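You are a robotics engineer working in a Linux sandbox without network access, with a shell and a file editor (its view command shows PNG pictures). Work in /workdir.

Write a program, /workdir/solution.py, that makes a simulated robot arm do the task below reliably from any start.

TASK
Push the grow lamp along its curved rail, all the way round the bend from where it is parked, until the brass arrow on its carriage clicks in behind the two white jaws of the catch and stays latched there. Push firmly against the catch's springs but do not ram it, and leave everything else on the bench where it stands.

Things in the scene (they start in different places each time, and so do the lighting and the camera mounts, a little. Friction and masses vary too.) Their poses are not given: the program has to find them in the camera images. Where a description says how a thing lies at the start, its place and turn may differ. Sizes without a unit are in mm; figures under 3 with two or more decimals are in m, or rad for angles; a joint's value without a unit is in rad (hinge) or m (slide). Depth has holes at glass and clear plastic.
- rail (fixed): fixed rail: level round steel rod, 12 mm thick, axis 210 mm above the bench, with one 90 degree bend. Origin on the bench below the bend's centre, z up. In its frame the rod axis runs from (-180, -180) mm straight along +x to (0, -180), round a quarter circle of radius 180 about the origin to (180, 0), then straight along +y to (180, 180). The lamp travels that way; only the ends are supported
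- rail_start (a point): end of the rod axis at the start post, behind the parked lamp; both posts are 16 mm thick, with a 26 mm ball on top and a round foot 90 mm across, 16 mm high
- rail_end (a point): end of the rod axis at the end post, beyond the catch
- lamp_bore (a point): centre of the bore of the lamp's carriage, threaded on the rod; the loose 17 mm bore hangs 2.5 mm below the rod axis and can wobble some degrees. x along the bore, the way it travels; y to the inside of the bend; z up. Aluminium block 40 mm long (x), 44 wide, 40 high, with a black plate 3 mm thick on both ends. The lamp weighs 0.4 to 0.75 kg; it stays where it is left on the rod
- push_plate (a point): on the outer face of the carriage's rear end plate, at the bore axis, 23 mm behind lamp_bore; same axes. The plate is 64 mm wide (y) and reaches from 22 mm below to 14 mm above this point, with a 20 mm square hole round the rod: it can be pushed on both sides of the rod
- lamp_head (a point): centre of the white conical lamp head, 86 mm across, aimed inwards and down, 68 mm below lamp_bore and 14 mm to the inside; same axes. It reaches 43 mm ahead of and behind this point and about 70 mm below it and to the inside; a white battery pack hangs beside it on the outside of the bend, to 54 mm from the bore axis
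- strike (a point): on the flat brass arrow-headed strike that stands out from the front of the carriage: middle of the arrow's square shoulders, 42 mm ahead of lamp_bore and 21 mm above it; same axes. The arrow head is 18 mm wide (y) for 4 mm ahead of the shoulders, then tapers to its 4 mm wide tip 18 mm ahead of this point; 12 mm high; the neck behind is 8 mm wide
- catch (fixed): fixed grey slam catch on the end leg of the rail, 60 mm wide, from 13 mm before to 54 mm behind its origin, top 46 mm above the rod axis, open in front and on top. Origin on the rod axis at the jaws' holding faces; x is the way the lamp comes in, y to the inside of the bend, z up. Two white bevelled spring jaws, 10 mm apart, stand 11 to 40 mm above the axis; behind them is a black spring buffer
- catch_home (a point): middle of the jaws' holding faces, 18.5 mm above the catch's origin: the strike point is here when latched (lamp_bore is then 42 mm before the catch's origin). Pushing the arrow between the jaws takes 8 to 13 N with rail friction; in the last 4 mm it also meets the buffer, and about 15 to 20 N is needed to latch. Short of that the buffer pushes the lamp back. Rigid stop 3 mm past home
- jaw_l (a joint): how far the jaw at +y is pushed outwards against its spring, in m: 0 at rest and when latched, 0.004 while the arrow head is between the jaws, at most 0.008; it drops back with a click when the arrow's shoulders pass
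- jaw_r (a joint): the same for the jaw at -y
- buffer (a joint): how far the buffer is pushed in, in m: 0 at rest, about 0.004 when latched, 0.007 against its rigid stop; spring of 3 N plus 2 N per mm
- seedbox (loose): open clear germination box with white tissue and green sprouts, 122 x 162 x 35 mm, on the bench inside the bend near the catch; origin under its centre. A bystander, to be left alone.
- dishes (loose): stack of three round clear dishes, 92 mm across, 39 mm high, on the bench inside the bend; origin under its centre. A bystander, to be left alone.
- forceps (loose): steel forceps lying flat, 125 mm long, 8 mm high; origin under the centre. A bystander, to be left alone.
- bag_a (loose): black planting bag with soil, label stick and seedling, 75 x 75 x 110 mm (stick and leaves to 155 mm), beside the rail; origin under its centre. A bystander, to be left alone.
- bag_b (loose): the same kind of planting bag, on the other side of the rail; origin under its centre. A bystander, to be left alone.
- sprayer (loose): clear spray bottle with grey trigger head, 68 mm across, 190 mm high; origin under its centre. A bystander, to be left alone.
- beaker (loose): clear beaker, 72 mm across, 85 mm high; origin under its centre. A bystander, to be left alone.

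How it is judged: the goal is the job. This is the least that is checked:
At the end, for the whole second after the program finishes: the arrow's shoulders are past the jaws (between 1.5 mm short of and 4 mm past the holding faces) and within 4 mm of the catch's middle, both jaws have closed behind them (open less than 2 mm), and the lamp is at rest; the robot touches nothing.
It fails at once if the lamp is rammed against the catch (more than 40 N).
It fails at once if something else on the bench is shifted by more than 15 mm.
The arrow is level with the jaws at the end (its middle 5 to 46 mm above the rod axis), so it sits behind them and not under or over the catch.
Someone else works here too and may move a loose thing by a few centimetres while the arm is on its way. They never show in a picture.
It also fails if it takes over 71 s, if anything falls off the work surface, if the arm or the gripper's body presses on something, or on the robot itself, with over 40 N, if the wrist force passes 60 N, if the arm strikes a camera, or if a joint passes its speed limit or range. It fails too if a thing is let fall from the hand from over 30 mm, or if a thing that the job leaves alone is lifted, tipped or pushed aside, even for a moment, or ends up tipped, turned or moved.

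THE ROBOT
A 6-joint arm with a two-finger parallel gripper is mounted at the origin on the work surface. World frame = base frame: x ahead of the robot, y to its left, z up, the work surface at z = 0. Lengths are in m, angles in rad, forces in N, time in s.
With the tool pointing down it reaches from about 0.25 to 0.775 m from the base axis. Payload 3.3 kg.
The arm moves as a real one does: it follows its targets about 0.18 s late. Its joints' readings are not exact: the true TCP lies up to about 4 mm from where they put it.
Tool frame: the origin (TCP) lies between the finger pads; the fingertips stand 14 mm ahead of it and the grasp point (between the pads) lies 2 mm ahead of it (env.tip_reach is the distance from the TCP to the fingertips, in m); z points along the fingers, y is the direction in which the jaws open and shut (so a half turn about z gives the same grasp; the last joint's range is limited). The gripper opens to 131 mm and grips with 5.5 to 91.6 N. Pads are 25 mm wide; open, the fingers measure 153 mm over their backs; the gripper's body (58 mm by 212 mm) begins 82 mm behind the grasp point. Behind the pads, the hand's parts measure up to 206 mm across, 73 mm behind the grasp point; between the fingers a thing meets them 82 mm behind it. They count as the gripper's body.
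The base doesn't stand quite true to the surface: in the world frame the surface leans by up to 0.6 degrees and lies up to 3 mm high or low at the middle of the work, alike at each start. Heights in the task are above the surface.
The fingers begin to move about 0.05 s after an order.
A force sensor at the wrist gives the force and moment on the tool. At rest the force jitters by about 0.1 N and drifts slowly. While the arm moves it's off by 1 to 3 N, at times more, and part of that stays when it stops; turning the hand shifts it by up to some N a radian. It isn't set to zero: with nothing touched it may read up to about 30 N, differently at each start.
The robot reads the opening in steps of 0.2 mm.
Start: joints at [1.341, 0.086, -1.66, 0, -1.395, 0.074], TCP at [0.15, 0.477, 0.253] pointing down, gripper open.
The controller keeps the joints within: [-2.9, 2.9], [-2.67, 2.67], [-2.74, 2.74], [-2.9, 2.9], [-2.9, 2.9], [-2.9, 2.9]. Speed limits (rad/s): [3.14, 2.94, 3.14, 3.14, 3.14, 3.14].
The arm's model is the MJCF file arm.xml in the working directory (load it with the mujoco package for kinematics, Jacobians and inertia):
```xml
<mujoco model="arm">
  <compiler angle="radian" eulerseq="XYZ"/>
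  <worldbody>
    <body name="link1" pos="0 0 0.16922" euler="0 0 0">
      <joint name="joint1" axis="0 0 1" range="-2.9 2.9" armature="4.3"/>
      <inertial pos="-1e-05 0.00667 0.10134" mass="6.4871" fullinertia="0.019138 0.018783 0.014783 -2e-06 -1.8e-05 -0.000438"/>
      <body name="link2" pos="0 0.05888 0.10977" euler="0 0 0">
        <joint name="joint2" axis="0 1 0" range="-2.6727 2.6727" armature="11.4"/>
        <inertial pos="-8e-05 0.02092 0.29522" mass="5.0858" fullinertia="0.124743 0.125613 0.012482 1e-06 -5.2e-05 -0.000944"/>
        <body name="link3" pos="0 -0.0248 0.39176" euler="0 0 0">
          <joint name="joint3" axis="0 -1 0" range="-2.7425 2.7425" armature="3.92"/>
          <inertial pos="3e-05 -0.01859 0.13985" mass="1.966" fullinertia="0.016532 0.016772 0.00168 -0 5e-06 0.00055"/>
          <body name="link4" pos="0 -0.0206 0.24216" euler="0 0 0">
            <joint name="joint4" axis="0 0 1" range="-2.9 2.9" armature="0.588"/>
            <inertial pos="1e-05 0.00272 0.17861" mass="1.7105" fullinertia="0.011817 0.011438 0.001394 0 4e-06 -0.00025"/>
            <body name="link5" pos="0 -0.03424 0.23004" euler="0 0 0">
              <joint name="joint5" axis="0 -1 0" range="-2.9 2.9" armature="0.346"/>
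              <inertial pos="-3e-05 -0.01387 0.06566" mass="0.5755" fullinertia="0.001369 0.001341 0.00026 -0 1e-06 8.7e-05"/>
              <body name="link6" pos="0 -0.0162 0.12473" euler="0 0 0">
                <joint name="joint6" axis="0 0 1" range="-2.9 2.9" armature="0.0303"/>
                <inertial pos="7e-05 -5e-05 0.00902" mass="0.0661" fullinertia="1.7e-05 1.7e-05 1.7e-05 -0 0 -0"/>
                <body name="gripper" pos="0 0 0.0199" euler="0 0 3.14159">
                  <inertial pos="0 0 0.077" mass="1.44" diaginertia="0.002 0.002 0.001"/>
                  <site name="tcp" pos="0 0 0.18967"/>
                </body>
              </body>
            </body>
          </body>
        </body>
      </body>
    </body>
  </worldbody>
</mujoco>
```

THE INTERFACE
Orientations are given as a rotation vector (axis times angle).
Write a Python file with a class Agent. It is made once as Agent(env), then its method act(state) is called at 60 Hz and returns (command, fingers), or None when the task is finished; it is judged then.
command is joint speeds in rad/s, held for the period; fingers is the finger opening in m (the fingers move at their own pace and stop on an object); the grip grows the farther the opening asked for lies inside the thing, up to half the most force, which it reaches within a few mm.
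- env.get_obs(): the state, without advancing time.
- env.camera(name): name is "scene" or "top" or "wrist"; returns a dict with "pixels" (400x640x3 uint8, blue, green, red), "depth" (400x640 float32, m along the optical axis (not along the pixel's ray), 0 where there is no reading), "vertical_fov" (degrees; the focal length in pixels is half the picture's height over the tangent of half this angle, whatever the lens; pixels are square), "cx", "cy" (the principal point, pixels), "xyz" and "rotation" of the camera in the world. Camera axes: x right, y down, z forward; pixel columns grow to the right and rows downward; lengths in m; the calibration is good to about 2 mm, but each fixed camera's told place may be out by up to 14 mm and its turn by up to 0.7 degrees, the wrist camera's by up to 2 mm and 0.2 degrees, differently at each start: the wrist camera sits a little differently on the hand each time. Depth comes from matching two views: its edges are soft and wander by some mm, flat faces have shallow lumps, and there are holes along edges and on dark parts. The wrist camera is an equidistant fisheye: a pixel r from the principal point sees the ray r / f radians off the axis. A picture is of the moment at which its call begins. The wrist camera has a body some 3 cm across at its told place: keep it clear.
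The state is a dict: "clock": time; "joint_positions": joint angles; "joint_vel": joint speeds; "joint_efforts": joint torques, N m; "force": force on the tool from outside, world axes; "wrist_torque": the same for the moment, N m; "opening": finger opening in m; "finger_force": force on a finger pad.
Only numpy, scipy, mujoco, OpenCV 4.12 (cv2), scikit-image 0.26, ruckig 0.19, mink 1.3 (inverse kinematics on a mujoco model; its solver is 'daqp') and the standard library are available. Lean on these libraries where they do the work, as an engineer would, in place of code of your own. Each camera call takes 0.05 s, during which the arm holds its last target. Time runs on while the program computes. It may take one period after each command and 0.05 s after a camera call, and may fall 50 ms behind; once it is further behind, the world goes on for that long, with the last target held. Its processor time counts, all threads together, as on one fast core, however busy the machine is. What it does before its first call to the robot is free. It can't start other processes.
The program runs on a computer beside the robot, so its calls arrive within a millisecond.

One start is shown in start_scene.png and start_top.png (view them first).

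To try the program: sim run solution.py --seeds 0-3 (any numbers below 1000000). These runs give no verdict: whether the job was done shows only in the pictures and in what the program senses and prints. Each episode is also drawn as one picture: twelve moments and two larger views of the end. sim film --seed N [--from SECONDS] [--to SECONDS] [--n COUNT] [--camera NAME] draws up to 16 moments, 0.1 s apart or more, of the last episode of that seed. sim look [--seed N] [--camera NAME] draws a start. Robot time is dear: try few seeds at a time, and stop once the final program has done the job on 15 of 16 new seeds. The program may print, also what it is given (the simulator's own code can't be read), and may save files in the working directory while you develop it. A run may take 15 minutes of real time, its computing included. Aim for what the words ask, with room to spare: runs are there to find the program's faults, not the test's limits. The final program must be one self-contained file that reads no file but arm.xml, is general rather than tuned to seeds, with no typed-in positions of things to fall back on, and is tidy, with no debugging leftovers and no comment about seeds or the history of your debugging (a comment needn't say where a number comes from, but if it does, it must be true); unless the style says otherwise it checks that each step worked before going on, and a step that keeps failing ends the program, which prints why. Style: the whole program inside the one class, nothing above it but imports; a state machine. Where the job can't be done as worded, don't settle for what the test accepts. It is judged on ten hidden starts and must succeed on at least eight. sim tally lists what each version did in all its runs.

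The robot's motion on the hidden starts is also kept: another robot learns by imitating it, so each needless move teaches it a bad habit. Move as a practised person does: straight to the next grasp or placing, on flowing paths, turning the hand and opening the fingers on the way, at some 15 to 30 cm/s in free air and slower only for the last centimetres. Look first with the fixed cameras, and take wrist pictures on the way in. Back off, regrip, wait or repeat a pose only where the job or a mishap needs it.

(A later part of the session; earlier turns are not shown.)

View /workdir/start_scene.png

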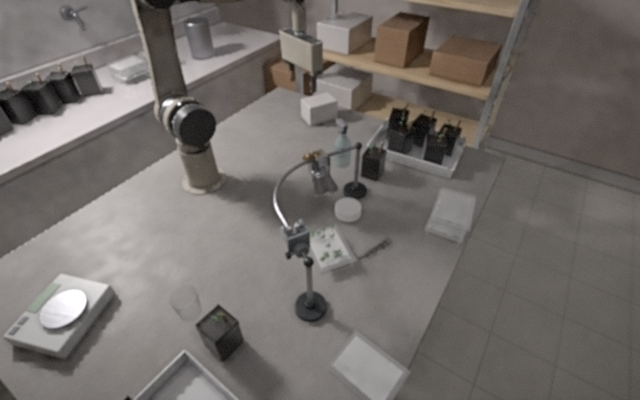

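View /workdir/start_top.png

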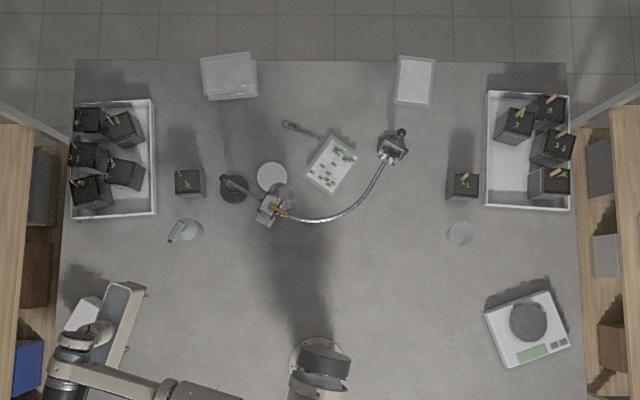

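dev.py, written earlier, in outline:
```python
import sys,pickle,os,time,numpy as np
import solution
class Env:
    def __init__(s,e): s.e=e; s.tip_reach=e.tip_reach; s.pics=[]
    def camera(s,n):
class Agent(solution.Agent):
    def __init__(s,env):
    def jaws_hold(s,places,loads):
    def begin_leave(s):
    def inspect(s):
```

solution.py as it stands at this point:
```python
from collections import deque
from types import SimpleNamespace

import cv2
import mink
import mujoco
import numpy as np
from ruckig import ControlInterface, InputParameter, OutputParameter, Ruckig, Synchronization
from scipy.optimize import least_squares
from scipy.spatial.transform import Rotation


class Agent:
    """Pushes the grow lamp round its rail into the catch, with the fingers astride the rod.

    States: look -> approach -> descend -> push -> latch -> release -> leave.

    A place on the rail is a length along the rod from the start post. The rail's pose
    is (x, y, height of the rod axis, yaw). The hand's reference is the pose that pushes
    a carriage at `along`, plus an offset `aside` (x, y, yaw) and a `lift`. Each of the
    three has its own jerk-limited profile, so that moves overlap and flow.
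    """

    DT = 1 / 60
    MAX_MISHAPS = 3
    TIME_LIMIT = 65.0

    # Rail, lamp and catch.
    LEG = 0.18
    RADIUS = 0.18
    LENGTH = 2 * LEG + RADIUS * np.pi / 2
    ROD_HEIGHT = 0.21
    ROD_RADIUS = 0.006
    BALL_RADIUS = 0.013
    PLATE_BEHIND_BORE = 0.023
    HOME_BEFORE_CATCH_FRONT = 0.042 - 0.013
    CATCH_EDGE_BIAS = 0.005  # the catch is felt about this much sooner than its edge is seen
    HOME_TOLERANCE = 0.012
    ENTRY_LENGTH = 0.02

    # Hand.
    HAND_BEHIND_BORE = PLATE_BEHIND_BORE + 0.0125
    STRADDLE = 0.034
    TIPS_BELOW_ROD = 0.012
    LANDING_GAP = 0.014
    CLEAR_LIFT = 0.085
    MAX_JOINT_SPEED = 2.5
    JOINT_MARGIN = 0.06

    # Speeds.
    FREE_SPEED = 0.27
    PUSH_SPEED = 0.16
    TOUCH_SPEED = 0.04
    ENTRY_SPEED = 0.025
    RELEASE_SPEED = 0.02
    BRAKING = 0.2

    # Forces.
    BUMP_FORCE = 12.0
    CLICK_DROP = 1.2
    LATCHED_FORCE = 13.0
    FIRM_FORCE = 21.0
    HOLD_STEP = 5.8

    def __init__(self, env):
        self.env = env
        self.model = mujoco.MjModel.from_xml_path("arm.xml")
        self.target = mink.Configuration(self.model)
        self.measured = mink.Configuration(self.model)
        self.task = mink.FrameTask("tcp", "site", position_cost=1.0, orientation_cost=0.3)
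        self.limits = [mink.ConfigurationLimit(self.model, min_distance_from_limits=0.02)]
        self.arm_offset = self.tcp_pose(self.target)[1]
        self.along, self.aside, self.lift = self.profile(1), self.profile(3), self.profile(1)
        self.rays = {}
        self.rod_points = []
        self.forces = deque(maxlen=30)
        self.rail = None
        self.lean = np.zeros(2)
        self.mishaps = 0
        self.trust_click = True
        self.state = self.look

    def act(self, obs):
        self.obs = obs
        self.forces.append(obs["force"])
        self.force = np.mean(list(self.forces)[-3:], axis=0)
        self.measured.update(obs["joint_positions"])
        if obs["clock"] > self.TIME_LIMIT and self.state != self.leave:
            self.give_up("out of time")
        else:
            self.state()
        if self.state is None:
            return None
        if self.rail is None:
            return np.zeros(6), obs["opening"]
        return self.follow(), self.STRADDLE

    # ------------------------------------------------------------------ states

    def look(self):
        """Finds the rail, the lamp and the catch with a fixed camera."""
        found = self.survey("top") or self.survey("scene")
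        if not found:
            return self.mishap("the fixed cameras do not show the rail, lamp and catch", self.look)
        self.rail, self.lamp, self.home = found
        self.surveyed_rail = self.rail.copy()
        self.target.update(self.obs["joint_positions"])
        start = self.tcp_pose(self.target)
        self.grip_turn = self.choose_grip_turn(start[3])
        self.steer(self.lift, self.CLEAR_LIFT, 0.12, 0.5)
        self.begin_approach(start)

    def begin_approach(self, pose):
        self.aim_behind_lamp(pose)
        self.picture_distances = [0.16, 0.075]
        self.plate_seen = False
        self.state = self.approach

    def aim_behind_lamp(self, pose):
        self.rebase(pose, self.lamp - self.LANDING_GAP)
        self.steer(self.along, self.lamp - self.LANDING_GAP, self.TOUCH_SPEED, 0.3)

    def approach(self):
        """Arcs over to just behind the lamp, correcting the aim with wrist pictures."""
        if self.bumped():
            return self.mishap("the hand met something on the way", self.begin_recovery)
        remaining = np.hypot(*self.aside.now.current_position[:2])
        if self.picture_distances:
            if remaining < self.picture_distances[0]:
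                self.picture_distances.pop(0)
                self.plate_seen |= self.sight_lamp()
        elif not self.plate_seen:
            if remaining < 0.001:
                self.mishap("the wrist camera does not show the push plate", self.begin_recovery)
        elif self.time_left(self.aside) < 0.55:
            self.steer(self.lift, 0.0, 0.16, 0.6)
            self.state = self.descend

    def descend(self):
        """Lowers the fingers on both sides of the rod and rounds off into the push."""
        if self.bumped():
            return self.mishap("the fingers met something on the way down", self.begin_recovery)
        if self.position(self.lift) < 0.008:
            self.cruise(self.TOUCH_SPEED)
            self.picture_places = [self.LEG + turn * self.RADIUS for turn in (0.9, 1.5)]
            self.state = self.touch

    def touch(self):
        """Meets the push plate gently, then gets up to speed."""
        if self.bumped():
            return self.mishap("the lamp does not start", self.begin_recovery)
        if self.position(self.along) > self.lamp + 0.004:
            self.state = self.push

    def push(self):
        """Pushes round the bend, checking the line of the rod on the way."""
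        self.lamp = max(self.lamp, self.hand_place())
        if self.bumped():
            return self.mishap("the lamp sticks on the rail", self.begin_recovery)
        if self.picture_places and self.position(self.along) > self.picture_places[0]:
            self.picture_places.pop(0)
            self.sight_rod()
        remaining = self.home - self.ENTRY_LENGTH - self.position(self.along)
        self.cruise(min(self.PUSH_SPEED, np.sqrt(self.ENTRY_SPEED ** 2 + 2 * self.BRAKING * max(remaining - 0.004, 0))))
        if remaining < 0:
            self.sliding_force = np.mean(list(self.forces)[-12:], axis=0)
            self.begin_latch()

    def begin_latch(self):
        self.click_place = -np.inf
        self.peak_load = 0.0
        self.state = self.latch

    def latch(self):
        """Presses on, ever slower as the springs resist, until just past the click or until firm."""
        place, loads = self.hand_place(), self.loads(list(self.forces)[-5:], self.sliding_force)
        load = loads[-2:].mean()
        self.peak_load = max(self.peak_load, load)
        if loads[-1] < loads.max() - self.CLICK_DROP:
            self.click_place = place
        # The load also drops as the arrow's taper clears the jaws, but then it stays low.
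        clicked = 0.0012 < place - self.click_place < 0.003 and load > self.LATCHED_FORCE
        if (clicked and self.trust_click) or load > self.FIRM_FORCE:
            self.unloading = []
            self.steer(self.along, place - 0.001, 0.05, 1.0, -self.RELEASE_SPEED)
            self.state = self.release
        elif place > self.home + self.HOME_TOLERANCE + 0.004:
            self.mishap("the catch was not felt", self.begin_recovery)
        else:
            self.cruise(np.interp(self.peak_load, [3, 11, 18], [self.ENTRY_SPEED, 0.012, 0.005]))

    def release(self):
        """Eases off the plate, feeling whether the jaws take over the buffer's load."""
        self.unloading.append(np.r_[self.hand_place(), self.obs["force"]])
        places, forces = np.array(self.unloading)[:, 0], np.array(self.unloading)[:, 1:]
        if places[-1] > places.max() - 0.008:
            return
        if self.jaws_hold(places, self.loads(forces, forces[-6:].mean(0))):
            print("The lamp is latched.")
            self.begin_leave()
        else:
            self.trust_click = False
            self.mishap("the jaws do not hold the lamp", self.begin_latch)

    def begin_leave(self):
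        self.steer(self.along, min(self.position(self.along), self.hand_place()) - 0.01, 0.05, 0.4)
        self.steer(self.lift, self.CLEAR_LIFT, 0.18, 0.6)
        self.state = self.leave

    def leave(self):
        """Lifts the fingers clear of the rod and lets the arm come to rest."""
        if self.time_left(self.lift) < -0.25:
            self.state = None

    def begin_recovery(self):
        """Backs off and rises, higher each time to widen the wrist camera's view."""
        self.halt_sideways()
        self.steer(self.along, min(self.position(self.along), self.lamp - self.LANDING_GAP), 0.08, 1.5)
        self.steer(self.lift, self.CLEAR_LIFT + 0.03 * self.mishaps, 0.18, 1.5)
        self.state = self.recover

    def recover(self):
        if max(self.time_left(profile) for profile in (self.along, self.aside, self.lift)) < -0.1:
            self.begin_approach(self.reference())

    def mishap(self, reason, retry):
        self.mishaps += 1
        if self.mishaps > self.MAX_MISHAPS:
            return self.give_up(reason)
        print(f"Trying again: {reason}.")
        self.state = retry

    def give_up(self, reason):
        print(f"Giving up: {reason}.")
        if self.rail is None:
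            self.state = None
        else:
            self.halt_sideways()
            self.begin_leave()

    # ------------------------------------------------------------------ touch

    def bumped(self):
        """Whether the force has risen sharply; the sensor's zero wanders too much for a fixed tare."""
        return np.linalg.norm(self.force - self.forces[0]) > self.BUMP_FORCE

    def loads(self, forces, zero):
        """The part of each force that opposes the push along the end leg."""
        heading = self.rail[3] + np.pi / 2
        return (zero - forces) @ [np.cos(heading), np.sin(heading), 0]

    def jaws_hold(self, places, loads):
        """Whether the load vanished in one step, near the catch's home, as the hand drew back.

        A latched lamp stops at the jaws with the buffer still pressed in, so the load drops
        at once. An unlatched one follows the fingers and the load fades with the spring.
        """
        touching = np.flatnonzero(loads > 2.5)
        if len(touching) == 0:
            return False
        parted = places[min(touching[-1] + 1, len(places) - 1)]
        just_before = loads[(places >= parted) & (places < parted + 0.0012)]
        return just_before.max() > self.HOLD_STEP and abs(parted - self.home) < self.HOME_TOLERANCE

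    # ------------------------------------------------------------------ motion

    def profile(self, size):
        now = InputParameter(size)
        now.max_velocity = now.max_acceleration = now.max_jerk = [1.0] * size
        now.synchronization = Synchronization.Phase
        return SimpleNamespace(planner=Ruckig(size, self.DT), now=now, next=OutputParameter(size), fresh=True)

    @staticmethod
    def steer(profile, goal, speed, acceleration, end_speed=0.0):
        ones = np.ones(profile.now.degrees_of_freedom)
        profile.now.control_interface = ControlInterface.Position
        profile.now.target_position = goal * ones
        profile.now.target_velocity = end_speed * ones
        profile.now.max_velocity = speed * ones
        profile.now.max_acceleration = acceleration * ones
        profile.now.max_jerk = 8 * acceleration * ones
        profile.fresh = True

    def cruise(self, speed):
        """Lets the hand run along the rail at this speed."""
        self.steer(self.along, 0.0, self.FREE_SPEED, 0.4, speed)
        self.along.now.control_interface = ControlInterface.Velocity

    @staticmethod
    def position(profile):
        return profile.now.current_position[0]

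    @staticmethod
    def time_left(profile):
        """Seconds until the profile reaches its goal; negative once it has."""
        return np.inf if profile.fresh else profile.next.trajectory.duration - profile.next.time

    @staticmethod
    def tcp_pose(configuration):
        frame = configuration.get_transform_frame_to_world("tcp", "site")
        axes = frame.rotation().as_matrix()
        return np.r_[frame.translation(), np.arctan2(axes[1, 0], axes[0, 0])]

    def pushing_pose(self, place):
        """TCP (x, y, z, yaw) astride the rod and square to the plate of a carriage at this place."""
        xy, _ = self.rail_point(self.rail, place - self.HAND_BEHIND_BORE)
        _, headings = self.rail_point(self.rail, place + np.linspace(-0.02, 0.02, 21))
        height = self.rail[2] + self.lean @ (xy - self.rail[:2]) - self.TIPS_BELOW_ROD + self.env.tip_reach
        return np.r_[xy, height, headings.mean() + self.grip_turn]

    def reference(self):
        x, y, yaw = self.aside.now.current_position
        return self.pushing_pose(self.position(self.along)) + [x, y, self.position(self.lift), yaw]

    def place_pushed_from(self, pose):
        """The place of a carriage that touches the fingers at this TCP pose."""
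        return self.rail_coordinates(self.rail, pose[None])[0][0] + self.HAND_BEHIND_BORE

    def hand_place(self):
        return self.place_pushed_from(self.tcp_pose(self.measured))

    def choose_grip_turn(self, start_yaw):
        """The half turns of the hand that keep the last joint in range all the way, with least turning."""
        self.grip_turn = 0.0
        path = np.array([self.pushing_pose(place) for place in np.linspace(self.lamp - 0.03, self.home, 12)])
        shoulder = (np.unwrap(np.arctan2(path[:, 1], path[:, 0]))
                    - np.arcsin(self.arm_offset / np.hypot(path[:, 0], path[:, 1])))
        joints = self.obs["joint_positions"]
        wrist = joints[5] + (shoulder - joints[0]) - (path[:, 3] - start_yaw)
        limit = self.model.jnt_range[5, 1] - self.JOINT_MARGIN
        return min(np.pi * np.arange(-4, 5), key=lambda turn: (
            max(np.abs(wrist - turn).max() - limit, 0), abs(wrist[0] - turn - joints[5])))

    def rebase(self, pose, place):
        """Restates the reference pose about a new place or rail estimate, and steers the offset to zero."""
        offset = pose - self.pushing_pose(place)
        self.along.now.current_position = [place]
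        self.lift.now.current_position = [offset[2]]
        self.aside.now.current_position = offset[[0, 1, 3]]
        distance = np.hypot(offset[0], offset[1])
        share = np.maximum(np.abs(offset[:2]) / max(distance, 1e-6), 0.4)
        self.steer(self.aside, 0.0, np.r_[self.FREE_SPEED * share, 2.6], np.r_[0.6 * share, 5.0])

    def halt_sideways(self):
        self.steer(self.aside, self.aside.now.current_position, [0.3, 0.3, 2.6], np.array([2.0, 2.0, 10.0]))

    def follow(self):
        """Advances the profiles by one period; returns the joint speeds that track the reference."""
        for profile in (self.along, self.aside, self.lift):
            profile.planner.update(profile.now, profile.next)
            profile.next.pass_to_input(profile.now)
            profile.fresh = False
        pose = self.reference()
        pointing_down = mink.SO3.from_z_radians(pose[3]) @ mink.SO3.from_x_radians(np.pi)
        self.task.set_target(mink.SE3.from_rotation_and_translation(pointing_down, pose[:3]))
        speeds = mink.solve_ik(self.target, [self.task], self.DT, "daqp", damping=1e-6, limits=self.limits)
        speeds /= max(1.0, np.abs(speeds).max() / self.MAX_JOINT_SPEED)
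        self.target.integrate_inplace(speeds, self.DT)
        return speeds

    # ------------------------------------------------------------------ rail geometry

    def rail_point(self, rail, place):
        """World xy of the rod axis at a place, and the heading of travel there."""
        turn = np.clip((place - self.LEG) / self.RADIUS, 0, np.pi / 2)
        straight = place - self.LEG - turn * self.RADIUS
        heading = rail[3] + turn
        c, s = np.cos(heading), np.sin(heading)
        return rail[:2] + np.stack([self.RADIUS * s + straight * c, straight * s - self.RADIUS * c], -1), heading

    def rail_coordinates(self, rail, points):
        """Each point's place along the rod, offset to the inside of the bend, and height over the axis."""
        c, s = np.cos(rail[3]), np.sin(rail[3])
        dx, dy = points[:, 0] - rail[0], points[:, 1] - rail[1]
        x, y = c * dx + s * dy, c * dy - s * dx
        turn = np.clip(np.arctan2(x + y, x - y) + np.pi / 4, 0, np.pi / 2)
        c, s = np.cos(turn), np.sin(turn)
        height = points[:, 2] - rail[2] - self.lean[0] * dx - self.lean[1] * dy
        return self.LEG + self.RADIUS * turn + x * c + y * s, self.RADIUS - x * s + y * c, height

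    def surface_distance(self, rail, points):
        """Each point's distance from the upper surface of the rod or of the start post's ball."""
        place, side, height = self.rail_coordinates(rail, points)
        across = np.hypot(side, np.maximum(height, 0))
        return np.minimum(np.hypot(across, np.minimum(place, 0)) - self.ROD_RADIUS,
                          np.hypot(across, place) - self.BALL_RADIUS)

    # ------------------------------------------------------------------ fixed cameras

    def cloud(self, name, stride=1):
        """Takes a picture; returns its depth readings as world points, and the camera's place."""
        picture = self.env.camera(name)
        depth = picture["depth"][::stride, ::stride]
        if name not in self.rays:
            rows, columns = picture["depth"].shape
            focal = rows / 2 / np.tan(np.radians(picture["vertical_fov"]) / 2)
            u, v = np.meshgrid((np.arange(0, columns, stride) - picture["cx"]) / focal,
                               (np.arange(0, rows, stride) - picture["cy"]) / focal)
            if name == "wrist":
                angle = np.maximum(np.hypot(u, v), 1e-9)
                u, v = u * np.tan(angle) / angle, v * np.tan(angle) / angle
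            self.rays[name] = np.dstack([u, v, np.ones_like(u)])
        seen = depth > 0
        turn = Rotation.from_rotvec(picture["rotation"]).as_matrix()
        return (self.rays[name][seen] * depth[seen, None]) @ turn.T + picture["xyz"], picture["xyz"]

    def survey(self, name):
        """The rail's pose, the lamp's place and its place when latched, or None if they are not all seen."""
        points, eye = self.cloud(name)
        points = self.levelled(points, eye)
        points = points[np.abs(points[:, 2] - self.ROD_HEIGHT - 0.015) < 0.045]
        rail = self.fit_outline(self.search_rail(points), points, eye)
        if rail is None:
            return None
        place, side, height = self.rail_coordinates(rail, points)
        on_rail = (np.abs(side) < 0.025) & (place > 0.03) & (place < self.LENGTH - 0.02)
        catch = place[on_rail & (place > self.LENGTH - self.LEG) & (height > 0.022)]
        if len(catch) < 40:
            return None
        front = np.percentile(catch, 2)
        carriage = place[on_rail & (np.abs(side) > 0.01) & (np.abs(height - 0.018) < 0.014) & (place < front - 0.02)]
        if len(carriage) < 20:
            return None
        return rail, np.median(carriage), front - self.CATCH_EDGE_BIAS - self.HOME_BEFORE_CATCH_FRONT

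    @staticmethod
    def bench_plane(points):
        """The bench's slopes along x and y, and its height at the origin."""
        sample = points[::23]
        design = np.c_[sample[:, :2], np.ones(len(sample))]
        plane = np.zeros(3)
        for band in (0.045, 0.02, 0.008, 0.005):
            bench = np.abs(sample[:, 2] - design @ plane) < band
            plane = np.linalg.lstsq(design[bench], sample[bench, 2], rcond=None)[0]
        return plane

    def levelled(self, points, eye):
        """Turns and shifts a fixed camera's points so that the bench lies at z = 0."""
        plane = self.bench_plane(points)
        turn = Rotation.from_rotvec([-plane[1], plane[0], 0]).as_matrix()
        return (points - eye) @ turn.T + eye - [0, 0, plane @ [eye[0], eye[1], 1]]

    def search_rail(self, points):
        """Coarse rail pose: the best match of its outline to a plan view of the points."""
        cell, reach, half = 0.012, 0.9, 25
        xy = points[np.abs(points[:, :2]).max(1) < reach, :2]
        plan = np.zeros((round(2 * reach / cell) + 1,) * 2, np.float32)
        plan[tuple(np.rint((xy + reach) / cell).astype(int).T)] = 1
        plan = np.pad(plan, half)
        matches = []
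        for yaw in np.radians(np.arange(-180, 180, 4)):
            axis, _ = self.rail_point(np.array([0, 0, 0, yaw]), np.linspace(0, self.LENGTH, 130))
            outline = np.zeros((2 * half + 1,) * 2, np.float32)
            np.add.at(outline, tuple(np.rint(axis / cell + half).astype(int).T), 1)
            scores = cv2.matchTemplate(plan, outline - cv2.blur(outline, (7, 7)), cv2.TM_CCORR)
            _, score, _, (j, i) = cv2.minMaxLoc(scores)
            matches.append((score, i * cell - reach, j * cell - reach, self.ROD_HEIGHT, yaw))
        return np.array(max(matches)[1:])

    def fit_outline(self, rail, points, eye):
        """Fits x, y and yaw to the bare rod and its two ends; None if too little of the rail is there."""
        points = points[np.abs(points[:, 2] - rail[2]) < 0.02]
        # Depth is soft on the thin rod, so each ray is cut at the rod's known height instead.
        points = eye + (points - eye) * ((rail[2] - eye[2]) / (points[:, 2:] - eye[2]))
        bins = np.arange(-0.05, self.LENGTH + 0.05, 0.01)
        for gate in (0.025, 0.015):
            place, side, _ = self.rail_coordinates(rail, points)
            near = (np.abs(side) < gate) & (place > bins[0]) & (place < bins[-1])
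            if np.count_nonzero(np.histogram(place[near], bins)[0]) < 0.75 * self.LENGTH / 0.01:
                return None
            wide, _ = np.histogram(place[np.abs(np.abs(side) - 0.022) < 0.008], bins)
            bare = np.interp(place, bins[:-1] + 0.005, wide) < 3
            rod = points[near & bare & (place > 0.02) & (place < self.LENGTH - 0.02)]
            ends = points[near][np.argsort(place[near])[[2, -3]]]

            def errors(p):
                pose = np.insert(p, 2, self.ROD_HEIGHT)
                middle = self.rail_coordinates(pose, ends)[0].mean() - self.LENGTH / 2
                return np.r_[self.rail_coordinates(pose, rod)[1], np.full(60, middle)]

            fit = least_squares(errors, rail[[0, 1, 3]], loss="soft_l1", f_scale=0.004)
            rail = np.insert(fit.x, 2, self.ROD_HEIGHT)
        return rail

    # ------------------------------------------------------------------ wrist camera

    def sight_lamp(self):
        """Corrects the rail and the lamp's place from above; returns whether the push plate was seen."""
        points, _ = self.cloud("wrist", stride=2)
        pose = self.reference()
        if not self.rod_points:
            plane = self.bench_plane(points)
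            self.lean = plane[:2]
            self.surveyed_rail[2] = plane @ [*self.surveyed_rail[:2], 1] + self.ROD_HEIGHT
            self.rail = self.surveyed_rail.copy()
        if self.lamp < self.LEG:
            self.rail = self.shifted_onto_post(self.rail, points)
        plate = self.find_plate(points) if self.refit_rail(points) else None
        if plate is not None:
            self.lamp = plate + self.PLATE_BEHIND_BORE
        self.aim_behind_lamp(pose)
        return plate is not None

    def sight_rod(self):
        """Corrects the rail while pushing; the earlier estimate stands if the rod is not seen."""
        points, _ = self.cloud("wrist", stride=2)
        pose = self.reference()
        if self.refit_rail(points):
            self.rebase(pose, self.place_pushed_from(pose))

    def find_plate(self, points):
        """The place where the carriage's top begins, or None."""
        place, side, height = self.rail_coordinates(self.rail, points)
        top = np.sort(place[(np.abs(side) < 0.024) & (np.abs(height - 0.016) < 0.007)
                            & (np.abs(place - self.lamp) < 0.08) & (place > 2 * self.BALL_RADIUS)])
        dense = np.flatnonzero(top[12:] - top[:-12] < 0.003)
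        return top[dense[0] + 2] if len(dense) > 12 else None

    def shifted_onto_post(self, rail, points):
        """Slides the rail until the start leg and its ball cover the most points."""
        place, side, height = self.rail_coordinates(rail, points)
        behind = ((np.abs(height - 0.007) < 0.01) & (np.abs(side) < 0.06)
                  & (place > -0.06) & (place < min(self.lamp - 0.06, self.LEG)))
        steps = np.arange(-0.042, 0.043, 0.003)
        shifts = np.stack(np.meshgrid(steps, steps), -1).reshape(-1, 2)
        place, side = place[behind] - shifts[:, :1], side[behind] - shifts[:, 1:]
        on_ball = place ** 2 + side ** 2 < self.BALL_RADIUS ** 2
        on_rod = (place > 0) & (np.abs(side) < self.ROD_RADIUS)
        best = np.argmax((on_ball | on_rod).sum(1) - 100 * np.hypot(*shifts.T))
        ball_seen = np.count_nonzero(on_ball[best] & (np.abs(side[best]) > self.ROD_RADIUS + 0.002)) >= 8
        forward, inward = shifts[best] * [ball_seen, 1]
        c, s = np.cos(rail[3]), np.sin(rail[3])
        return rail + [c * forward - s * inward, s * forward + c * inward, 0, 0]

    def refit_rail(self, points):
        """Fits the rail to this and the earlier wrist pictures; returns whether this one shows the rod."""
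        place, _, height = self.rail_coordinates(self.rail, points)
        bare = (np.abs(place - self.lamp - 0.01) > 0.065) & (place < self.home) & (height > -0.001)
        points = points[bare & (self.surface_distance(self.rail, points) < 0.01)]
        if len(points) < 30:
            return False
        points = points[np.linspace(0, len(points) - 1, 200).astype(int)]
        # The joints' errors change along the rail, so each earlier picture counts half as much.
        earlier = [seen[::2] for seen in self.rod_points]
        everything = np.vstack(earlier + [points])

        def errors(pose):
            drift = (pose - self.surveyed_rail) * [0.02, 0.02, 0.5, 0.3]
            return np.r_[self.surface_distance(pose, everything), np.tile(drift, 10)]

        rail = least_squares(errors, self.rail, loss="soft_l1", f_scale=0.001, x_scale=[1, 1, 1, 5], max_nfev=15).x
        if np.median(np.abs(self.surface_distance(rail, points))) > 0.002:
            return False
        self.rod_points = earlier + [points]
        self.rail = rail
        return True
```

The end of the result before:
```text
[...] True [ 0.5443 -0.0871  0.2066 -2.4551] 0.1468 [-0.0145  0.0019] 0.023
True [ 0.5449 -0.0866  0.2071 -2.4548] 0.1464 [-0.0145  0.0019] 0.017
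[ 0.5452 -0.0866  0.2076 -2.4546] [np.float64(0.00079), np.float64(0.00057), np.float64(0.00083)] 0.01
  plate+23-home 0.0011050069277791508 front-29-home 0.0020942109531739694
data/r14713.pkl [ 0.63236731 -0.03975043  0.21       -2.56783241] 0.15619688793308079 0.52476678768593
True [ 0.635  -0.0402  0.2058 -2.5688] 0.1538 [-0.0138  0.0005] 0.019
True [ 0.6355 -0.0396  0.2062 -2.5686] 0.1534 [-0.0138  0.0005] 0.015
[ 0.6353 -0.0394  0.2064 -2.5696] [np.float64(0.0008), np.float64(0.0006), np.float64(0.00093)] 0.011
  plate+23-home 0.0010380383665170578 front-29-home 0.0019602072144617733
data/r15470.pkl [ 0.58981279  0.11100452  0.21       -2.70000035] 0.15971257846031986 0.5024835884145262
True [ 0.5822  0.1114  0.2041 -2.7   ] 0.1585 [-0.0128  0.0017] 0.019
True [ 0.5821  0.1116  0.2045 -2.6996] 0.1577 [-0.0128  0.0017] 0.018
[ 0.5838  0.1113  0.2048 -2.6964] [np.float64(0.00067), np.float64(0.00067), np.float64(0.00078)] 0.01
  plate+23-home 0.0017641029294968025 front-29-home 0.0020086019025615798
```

```bash
cd /workdir; python3 - <<'E'
s=open('solution.py').read()
def rep(a,b):
    global s
    assert s.count(a)==1,a
    s=s.replace(a,b)
rep("[0.16, 0.075]","[0.16, 0.075, 0.001]")
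rep('''                self.plate_seen |= self.sight_lamp()
        elif not self.plate_seen:
            if remaining < 0.001:
                self.mishap("the wrist camera does not show the push plate", self.begin_recovery)
''','''                self.sight_lamp()
                # The picture from right above is needed only if the first two missed something.
                if len(self.picture_distances) == 1 and self.plate_seen and self.post_seen:
                    self.picture_distances.clear()
        elif not self.plate_seen:
            self.mishap("the wrist camera does not show the push plate", self.begin_recovery)
''')
rep("        self.mishaps = 0\n","        self.post_seen = False\n        self.mishaps = 0\n")
rep("from above; returns whether the push plate was seen.","from above.")
rep("            self.lamp = plate + self.PLATE_BEHIND_BORE\n","            self.lamp = plate + self.PLATE_BEHIND_BORE\n            self.plate_seen = True\n")
rep("        return plate is not None\n","")
rep("        if self.lamp < self.LEG:\n            self.rail = self.shifted_onto_post(self.rail, points)\n","        if not self.post_seen:\n            self.slide_onto_post(points)\n")
rep("def shifted_onto_post(self, rail, points):","def slide_onto_post(self, points):")
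rep('''        place, side, height = self.rail_coordinates(rail, points)
        behind''','''        place, side, height = self.rail_coordinates(self.rail, points)
        behind''')
rep("        ball_seen = np","        self.post_seen = np")
rep('''[ball_seen, 1]
        c, s = np.cos(rail[3]), np.sin(rail[3])
        return rail + ''','''[self.post_seen, 1]
        c, s = np.cos(self.rail[3]), np.sin(self.rail[3])
        self.rail = self.rail + ''')
rep('''        return top[dense[0] + 2] if len(dense) > 12 else None
''','''        if len(dense) < 12:
            return None
        plate = top[dense[0] + 2]
        rod_behind = (np.abs(place - plate + 0.012) < 0.009) & (np.hypot(side, height) < self.ROD_RADIUS + 0.003)
        return plate if np.count_nonzero(rod_behind) >= 8 else None
''')
rep("The place where the carriage's top begins, or None.","The place where the bare rod ends and the carriage's top begins, or None.")
open('solution.py','w').write(s)
E
cat > fault.py <<'E'
import sys,numpy as np
sys.path.insert(0,'/workdir')
import dev
class Agent(dev.Agent):
    """fake bump mid-push, and a first press that stops short of the click"""
    faked=False; short=False
    def bumped(s):
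        if not s.faked and s.state==s.push and s.hand_place()>.27: s.faked=True; return True
        return super().bumped()
    def latch(s):
        if not s.short and s.hand_place()>s.home-.0062 and s.loads(s.force,s.sliding_force)>4 and s.peak_load>8:
            s.short=True; s.unloading=[]; s.steer(s.along,s.hand_place()-.001,.05,1.,-s.RELEASE_SPEED); s.state=s.release; return
        super().latch()
E
rm data/r*; sim run fault.py --seeds 7;  sim run dev.py --seeds 1,9,10; python3 pl.py data/r*.pkl
```

View /workdir/a.png

```text
seed 7: ran (15.63 s)
  peaks (forces smoothed over 0.04 s; joint_speed as a share of its limit): {'wrist_N': 10.27, 'joint_speed': 0.39}
  printed:
    0.00 approach rail [632.4 -39.8 210. ] -147.13 lamp 156.2 home 524.8 hand 247.5 q6 0.07
    1.80 approach rail [635.  -40.3 205.9] -147.18 lamp 153.8 home 524.8 hand 216.2 q6 -0.19
    2.18 approach rail [635.5 -39.9 206.2] -147.17 lamp 153.6 home 524.8 hand 184.4 q6 -0.25
    2.38 descend rail [635.5 -39.9 206.2] -147.17 lamp 153.6 home 524.8 hand 167.5 q6 -0.28
    3.10 touch rail [635.5 -39.9 206.2] -147.17 lamp 153.6 home 524.8 hand 139.7 q6 -0.27
    3.67 push rail [635.5 -39.9 206.2] -147.17 lamp 153.6 home 524.8 hand 151.0 q6 -0.27
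    Trying again: the lamp sticks on the rail.
    4.72 begin_recovery rail [635.5 -39.9 206.2] -147.17 lamp 271.4 home 524.8 hand 271.4 q6 -0.86
    4.73 recover rail [635.5 -39.9 206.2] -147.17 lamp 271.4 home 524.8 hand 274.1 q6 -0.88
    5.90 approach rail [635.5 -39.9 206.2] -147.17 lamp 271.4 home 524.8 hand 261.4 q6 -0.78
    5.92 approach rail [634.9 -39.4 206.5] -147.33 lamp 314.8 home 524.8 hand 261.4 q6 -0.78
    5.98 approach rail [634.3 -39.6 206.5] -147.35 lamp 314.0 home 524.8 hand 259.7 q6 -0.77
    6.15 descend rail [634.3 -39.6 206.5] -147.35 lamp 314.0 home 524.8 hand 258.2 q6 -0.77
    7.05 touch rail [634.3 -39.6 206.5] -147.35 lamp 314.0 home 524.8 hand 297.5 q6 -1.05
    7.62 push rail [634.3 -39.6 206.5] -147.35 lamp 314.0 home 524.8 hand 311.4 q6 -1.14
    7.93 push rail [634.5 -39.8 206.6] -147.25 lamp 326.1 home 524.8 hand 325.7 q6 -1.25
    8.67 push rail [635.4 -39.5 206.7] -147.18 lamp 422.5 home 524.8 hand 422.5 q6 -1.99
    9.38 latch rail [635.4 -39.5 206.7] -147.18 lamp 499.4 home 524.8 hand 499.4 q6 -2.35
    10.32 release rail [635.4 -39.5 206.7] -147.18 lamp 499.4 home 524.8 hand 520.6 q6 -2.38
       parted-home -2.8 click-home -7.1 deepest-parted 0.3 step 9.4 peak 9.4
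    The lamp is latched.
       rod off hand centre 1.9 top 5.4
    11.05 leave rail [635.4 -39.5 206.7] -147.18 lamp 499.4 home 524.8 hand 513.9 q6 -2.37
    12.25 end rail [635.4 -39.5 206.7] -147.18 lamp 499.4 home 524.8 hand 499.3 q6 -2.35
    data/r14713.pkl
seed 7 drawn, picture: /workdir/pics/film_20_7.png
1 run
seed 1: ran (11.97 s)
  peaks (forces smoothed over 0.04 s; joint_speed as a share of its limit): {'wrist_N': 20.89, 'joint_speed': 0.47}
  printed:
    0.00 approach rail [581.   14.3 210. ] -114.49 lamp 144.9 home 504.9 hand -26.5 q6 0.07
    1.37 approach rail [574.6   7.2 207. ] -114.48 lamp 144.9 home 504.9 hand 44.7 q6 1.35
    1.73 approach rail [574.9   8.9 206.5] -114.63 lamp 139.5 home 504.9 hand 83.2 q6 1.79
    2.18 descend rail [574.9   8.9 206.5] -114.63 lamp 139.5 home 504.9 hand 124.6 q6 2.23
    2.90 touch rail [574.9   8.9 206.5] -114.63 lamp 139.5 home 504.9 hand 126.2 q6 2.43
    3.47 push rail [574.9   8.9 206.5] -114.63 lamp 139.5 home 504.9 hand 135.9 q6 2.42
    4.88 push rail [576.3  11.  206.5] -114.46 lamp 315.8 home 504.9 hand 317.1 q6 1.30
    5.62 push rail [576.5  11.1 206.9] -114.48 lamp 423.2 home 504.9 hand 423.2 q6 0.47
    6.18 latch rail [576.5  11.1 206.9] -114.48 lamp 479.2 home 504.9 hand 479.2 q6 0.22
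    7.78 release rail [576.5  11.1 206.9] -114.48 lamp 479.2 home 504.9 hand 509.0 q6 0.20
       parted-home 2.7 click-home 2.9 deepest-parted 2.4 step 7.7 peak 17.7
    The lamp is latched.
       rod off hand centre 1.7 top 6.5
    8.55 leave rail [576.5  11.1 206.9] -114.48 lamp 479.2 home 504.9 hand 501.7 q6 0.20
    9.75 end rail [576.5  11.1 206.9] -114.48 lamp 479.2 home 504.9 hand 487.2 q6 0.21
    data/r11449.pkl
seed 9: ran (13.4 s)
  peaks (forces smoothed over 0.04 s; joint_speed as a share of its limit): {'wrist_N': 18.25, 'joint_speed': 0.41}
  printed:
    0.00 approach rail [589.   35.2 210. ] -122.79 lamp 114.5 home 526.2 hand 82.3 q6 0.07
    1.35 approach rail [565.9  27.  206.1] -122.78 lamp 114.5 home 526.2 hand 71.8 q6 -0.25
    1.67 approach rail [565.9  27.3 206.4] -122.79 lamp 114.5 home 526.2 hand 77.2 q6 -0.35
    2.18 approach rail [566.3  27.9 206.8] -122.79 lamp 110.6 home 526.2 hand 98.3 q6 -0.49
    2.25 descend rail [566.3  27.9 206.8] -122.79 lamp 110.6 home 526.2 hand 99.6 q6 -0.49
    2.97 touch rail [566.3  27.9 206.8] -122.79 lamp 110.6 home 526.2 hand 97.2 q6 -0.49
    3.53 push rail [566.3  27.9 206.8] -122.79 lamp 110.6 home 526.2 hand 107.4 q6 -0.50
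    5.13 push rail [568.4  28.1 207.3] -122.45 lamp 316.0 home 526.2 hand 315.2 q6 -1.58
    5.87 push rail [569.5  29.  207.8] -122.52 lamp 422.2 home 526.2 hand 422.5 q6 -2.45
    6.58 latch rail [569.5  29.  207.8] -122.52 lamp 500.6 home 526.2 hand 500.6 q6 -2.75
    8.03 release rail [569.5  29.  207.8] -122.52 lamp 500.6 home 526.2 hand 529.0 q6 -2.78
       parted-home 1.4 click-home 1.5 deepest-parted 2.6 step 8.3 peak 16.9
    The lamp is latched.
       rod off hand centre 4.0 top 5.9
    8.82 leave rail [569.5  29.  207.8] -122.52 lamp 500.6 home 526.2 hand 522.0 q6 -2.77
    10.02 end rail [569.5  29.  207.8] -122.52 lamp 500.6 home 526.2 hand 507.0 q6 -2.76
    data/r12279.pkl
seed 10: ran (13.23 s)
  peaks (forces smoothed over 0.04 s; joint_speed as a share of its limit): {'wrist_N': 17.71, 'joint_speed': 0.39}
  printed:
    0.00 approach rail [647.3 -40.4 210. ] -151.10 lamp 137.0 home 490.6 hand 262.6 q6 0.07
    1.92 approach rail [632.8 -30.8 204.1] -151.11 lamp 133.1 home 490.6 hand 211.4 q6 -0.18
    2.23 approach rail [633.7 -30.1 204.4] -151.09 lamp 132.3 home 490.6 hand 177.3 q6 -0.20
    2.50 descend rail [633.7 -30.1 204.4] -151.09 lamp 132.3 home 490.6 hand 148.5 q6 -0.23
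    3.22 touch rail [633.7 -30.1 204.4] -151.09 lamp 132.3 home 490.6 hand 118.8 q6 -0.18
    3.78 push rail [633.7 -30.1 204.4] -151.09 lamp 132.3 home 490.6 hand 129.5 q6 -0.18
    5.25 push rail [634.9 -30.8 204.8] -150.94 lamp 316.5 home 490.6 hand 316.0 q6 -1.07
    6.03 push rail [636.5 -30.9 205.1] -150.85 lamp 429.9 home 490.6 hand 429.3 q6 -1.94
    6.48 latch rail [636.5 -30.9 205.1] -150.85 lamp 464.1 home 490.6 hand 464.1 q6 -2.16
    7.85 release rail [636.5 -30.9 205.1] -150.85 lamp 464.1 home 490.6 hand 491.7 q6 -2.24
       parted-home -0.5 click-home -0.2 deepest-parted 2.6 step 8.9 peak 16.5
    The lamp is latched.
       rod off hand centre 1.6 top 6.1
    8.65 leave rail [636.5 -30.9 205.1] -150.85 lamp 464.1 home 490.6 hand 484.6 q6 -2.22
    9.85 end rail [636.5 -30.9 205.1] -150.85 lamp 464.1 home 490.6 hand 469.4 q6 -2.18
    data/r15110.pkl
seed 1 drawn, picture: /workdir/pics/film_23_1.png
seed 9 drawn, picture: /workdir/pics/film_23_9.png
seed 10 drawn, picture: /workdir/pics/film_23_10.png
3 run
data/r11449.pkl rest diff px [355, 21, 2] gap below h=25 13.1 side None side in push -3.4 1.4
data/r12279.pkl rest diff px [683, 221, 165] gap below h=25 13.4 side None side in push -3.7 0.4
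data/r14713.pkl rest diff px [300, 6, 0] gap below h=25 13.9 side None side in push -2.5 2.7
data/r15110.pkl rest diff px [542, 90, 19] gap below h=25 13.5 side None side in push -4.0 1.4
```

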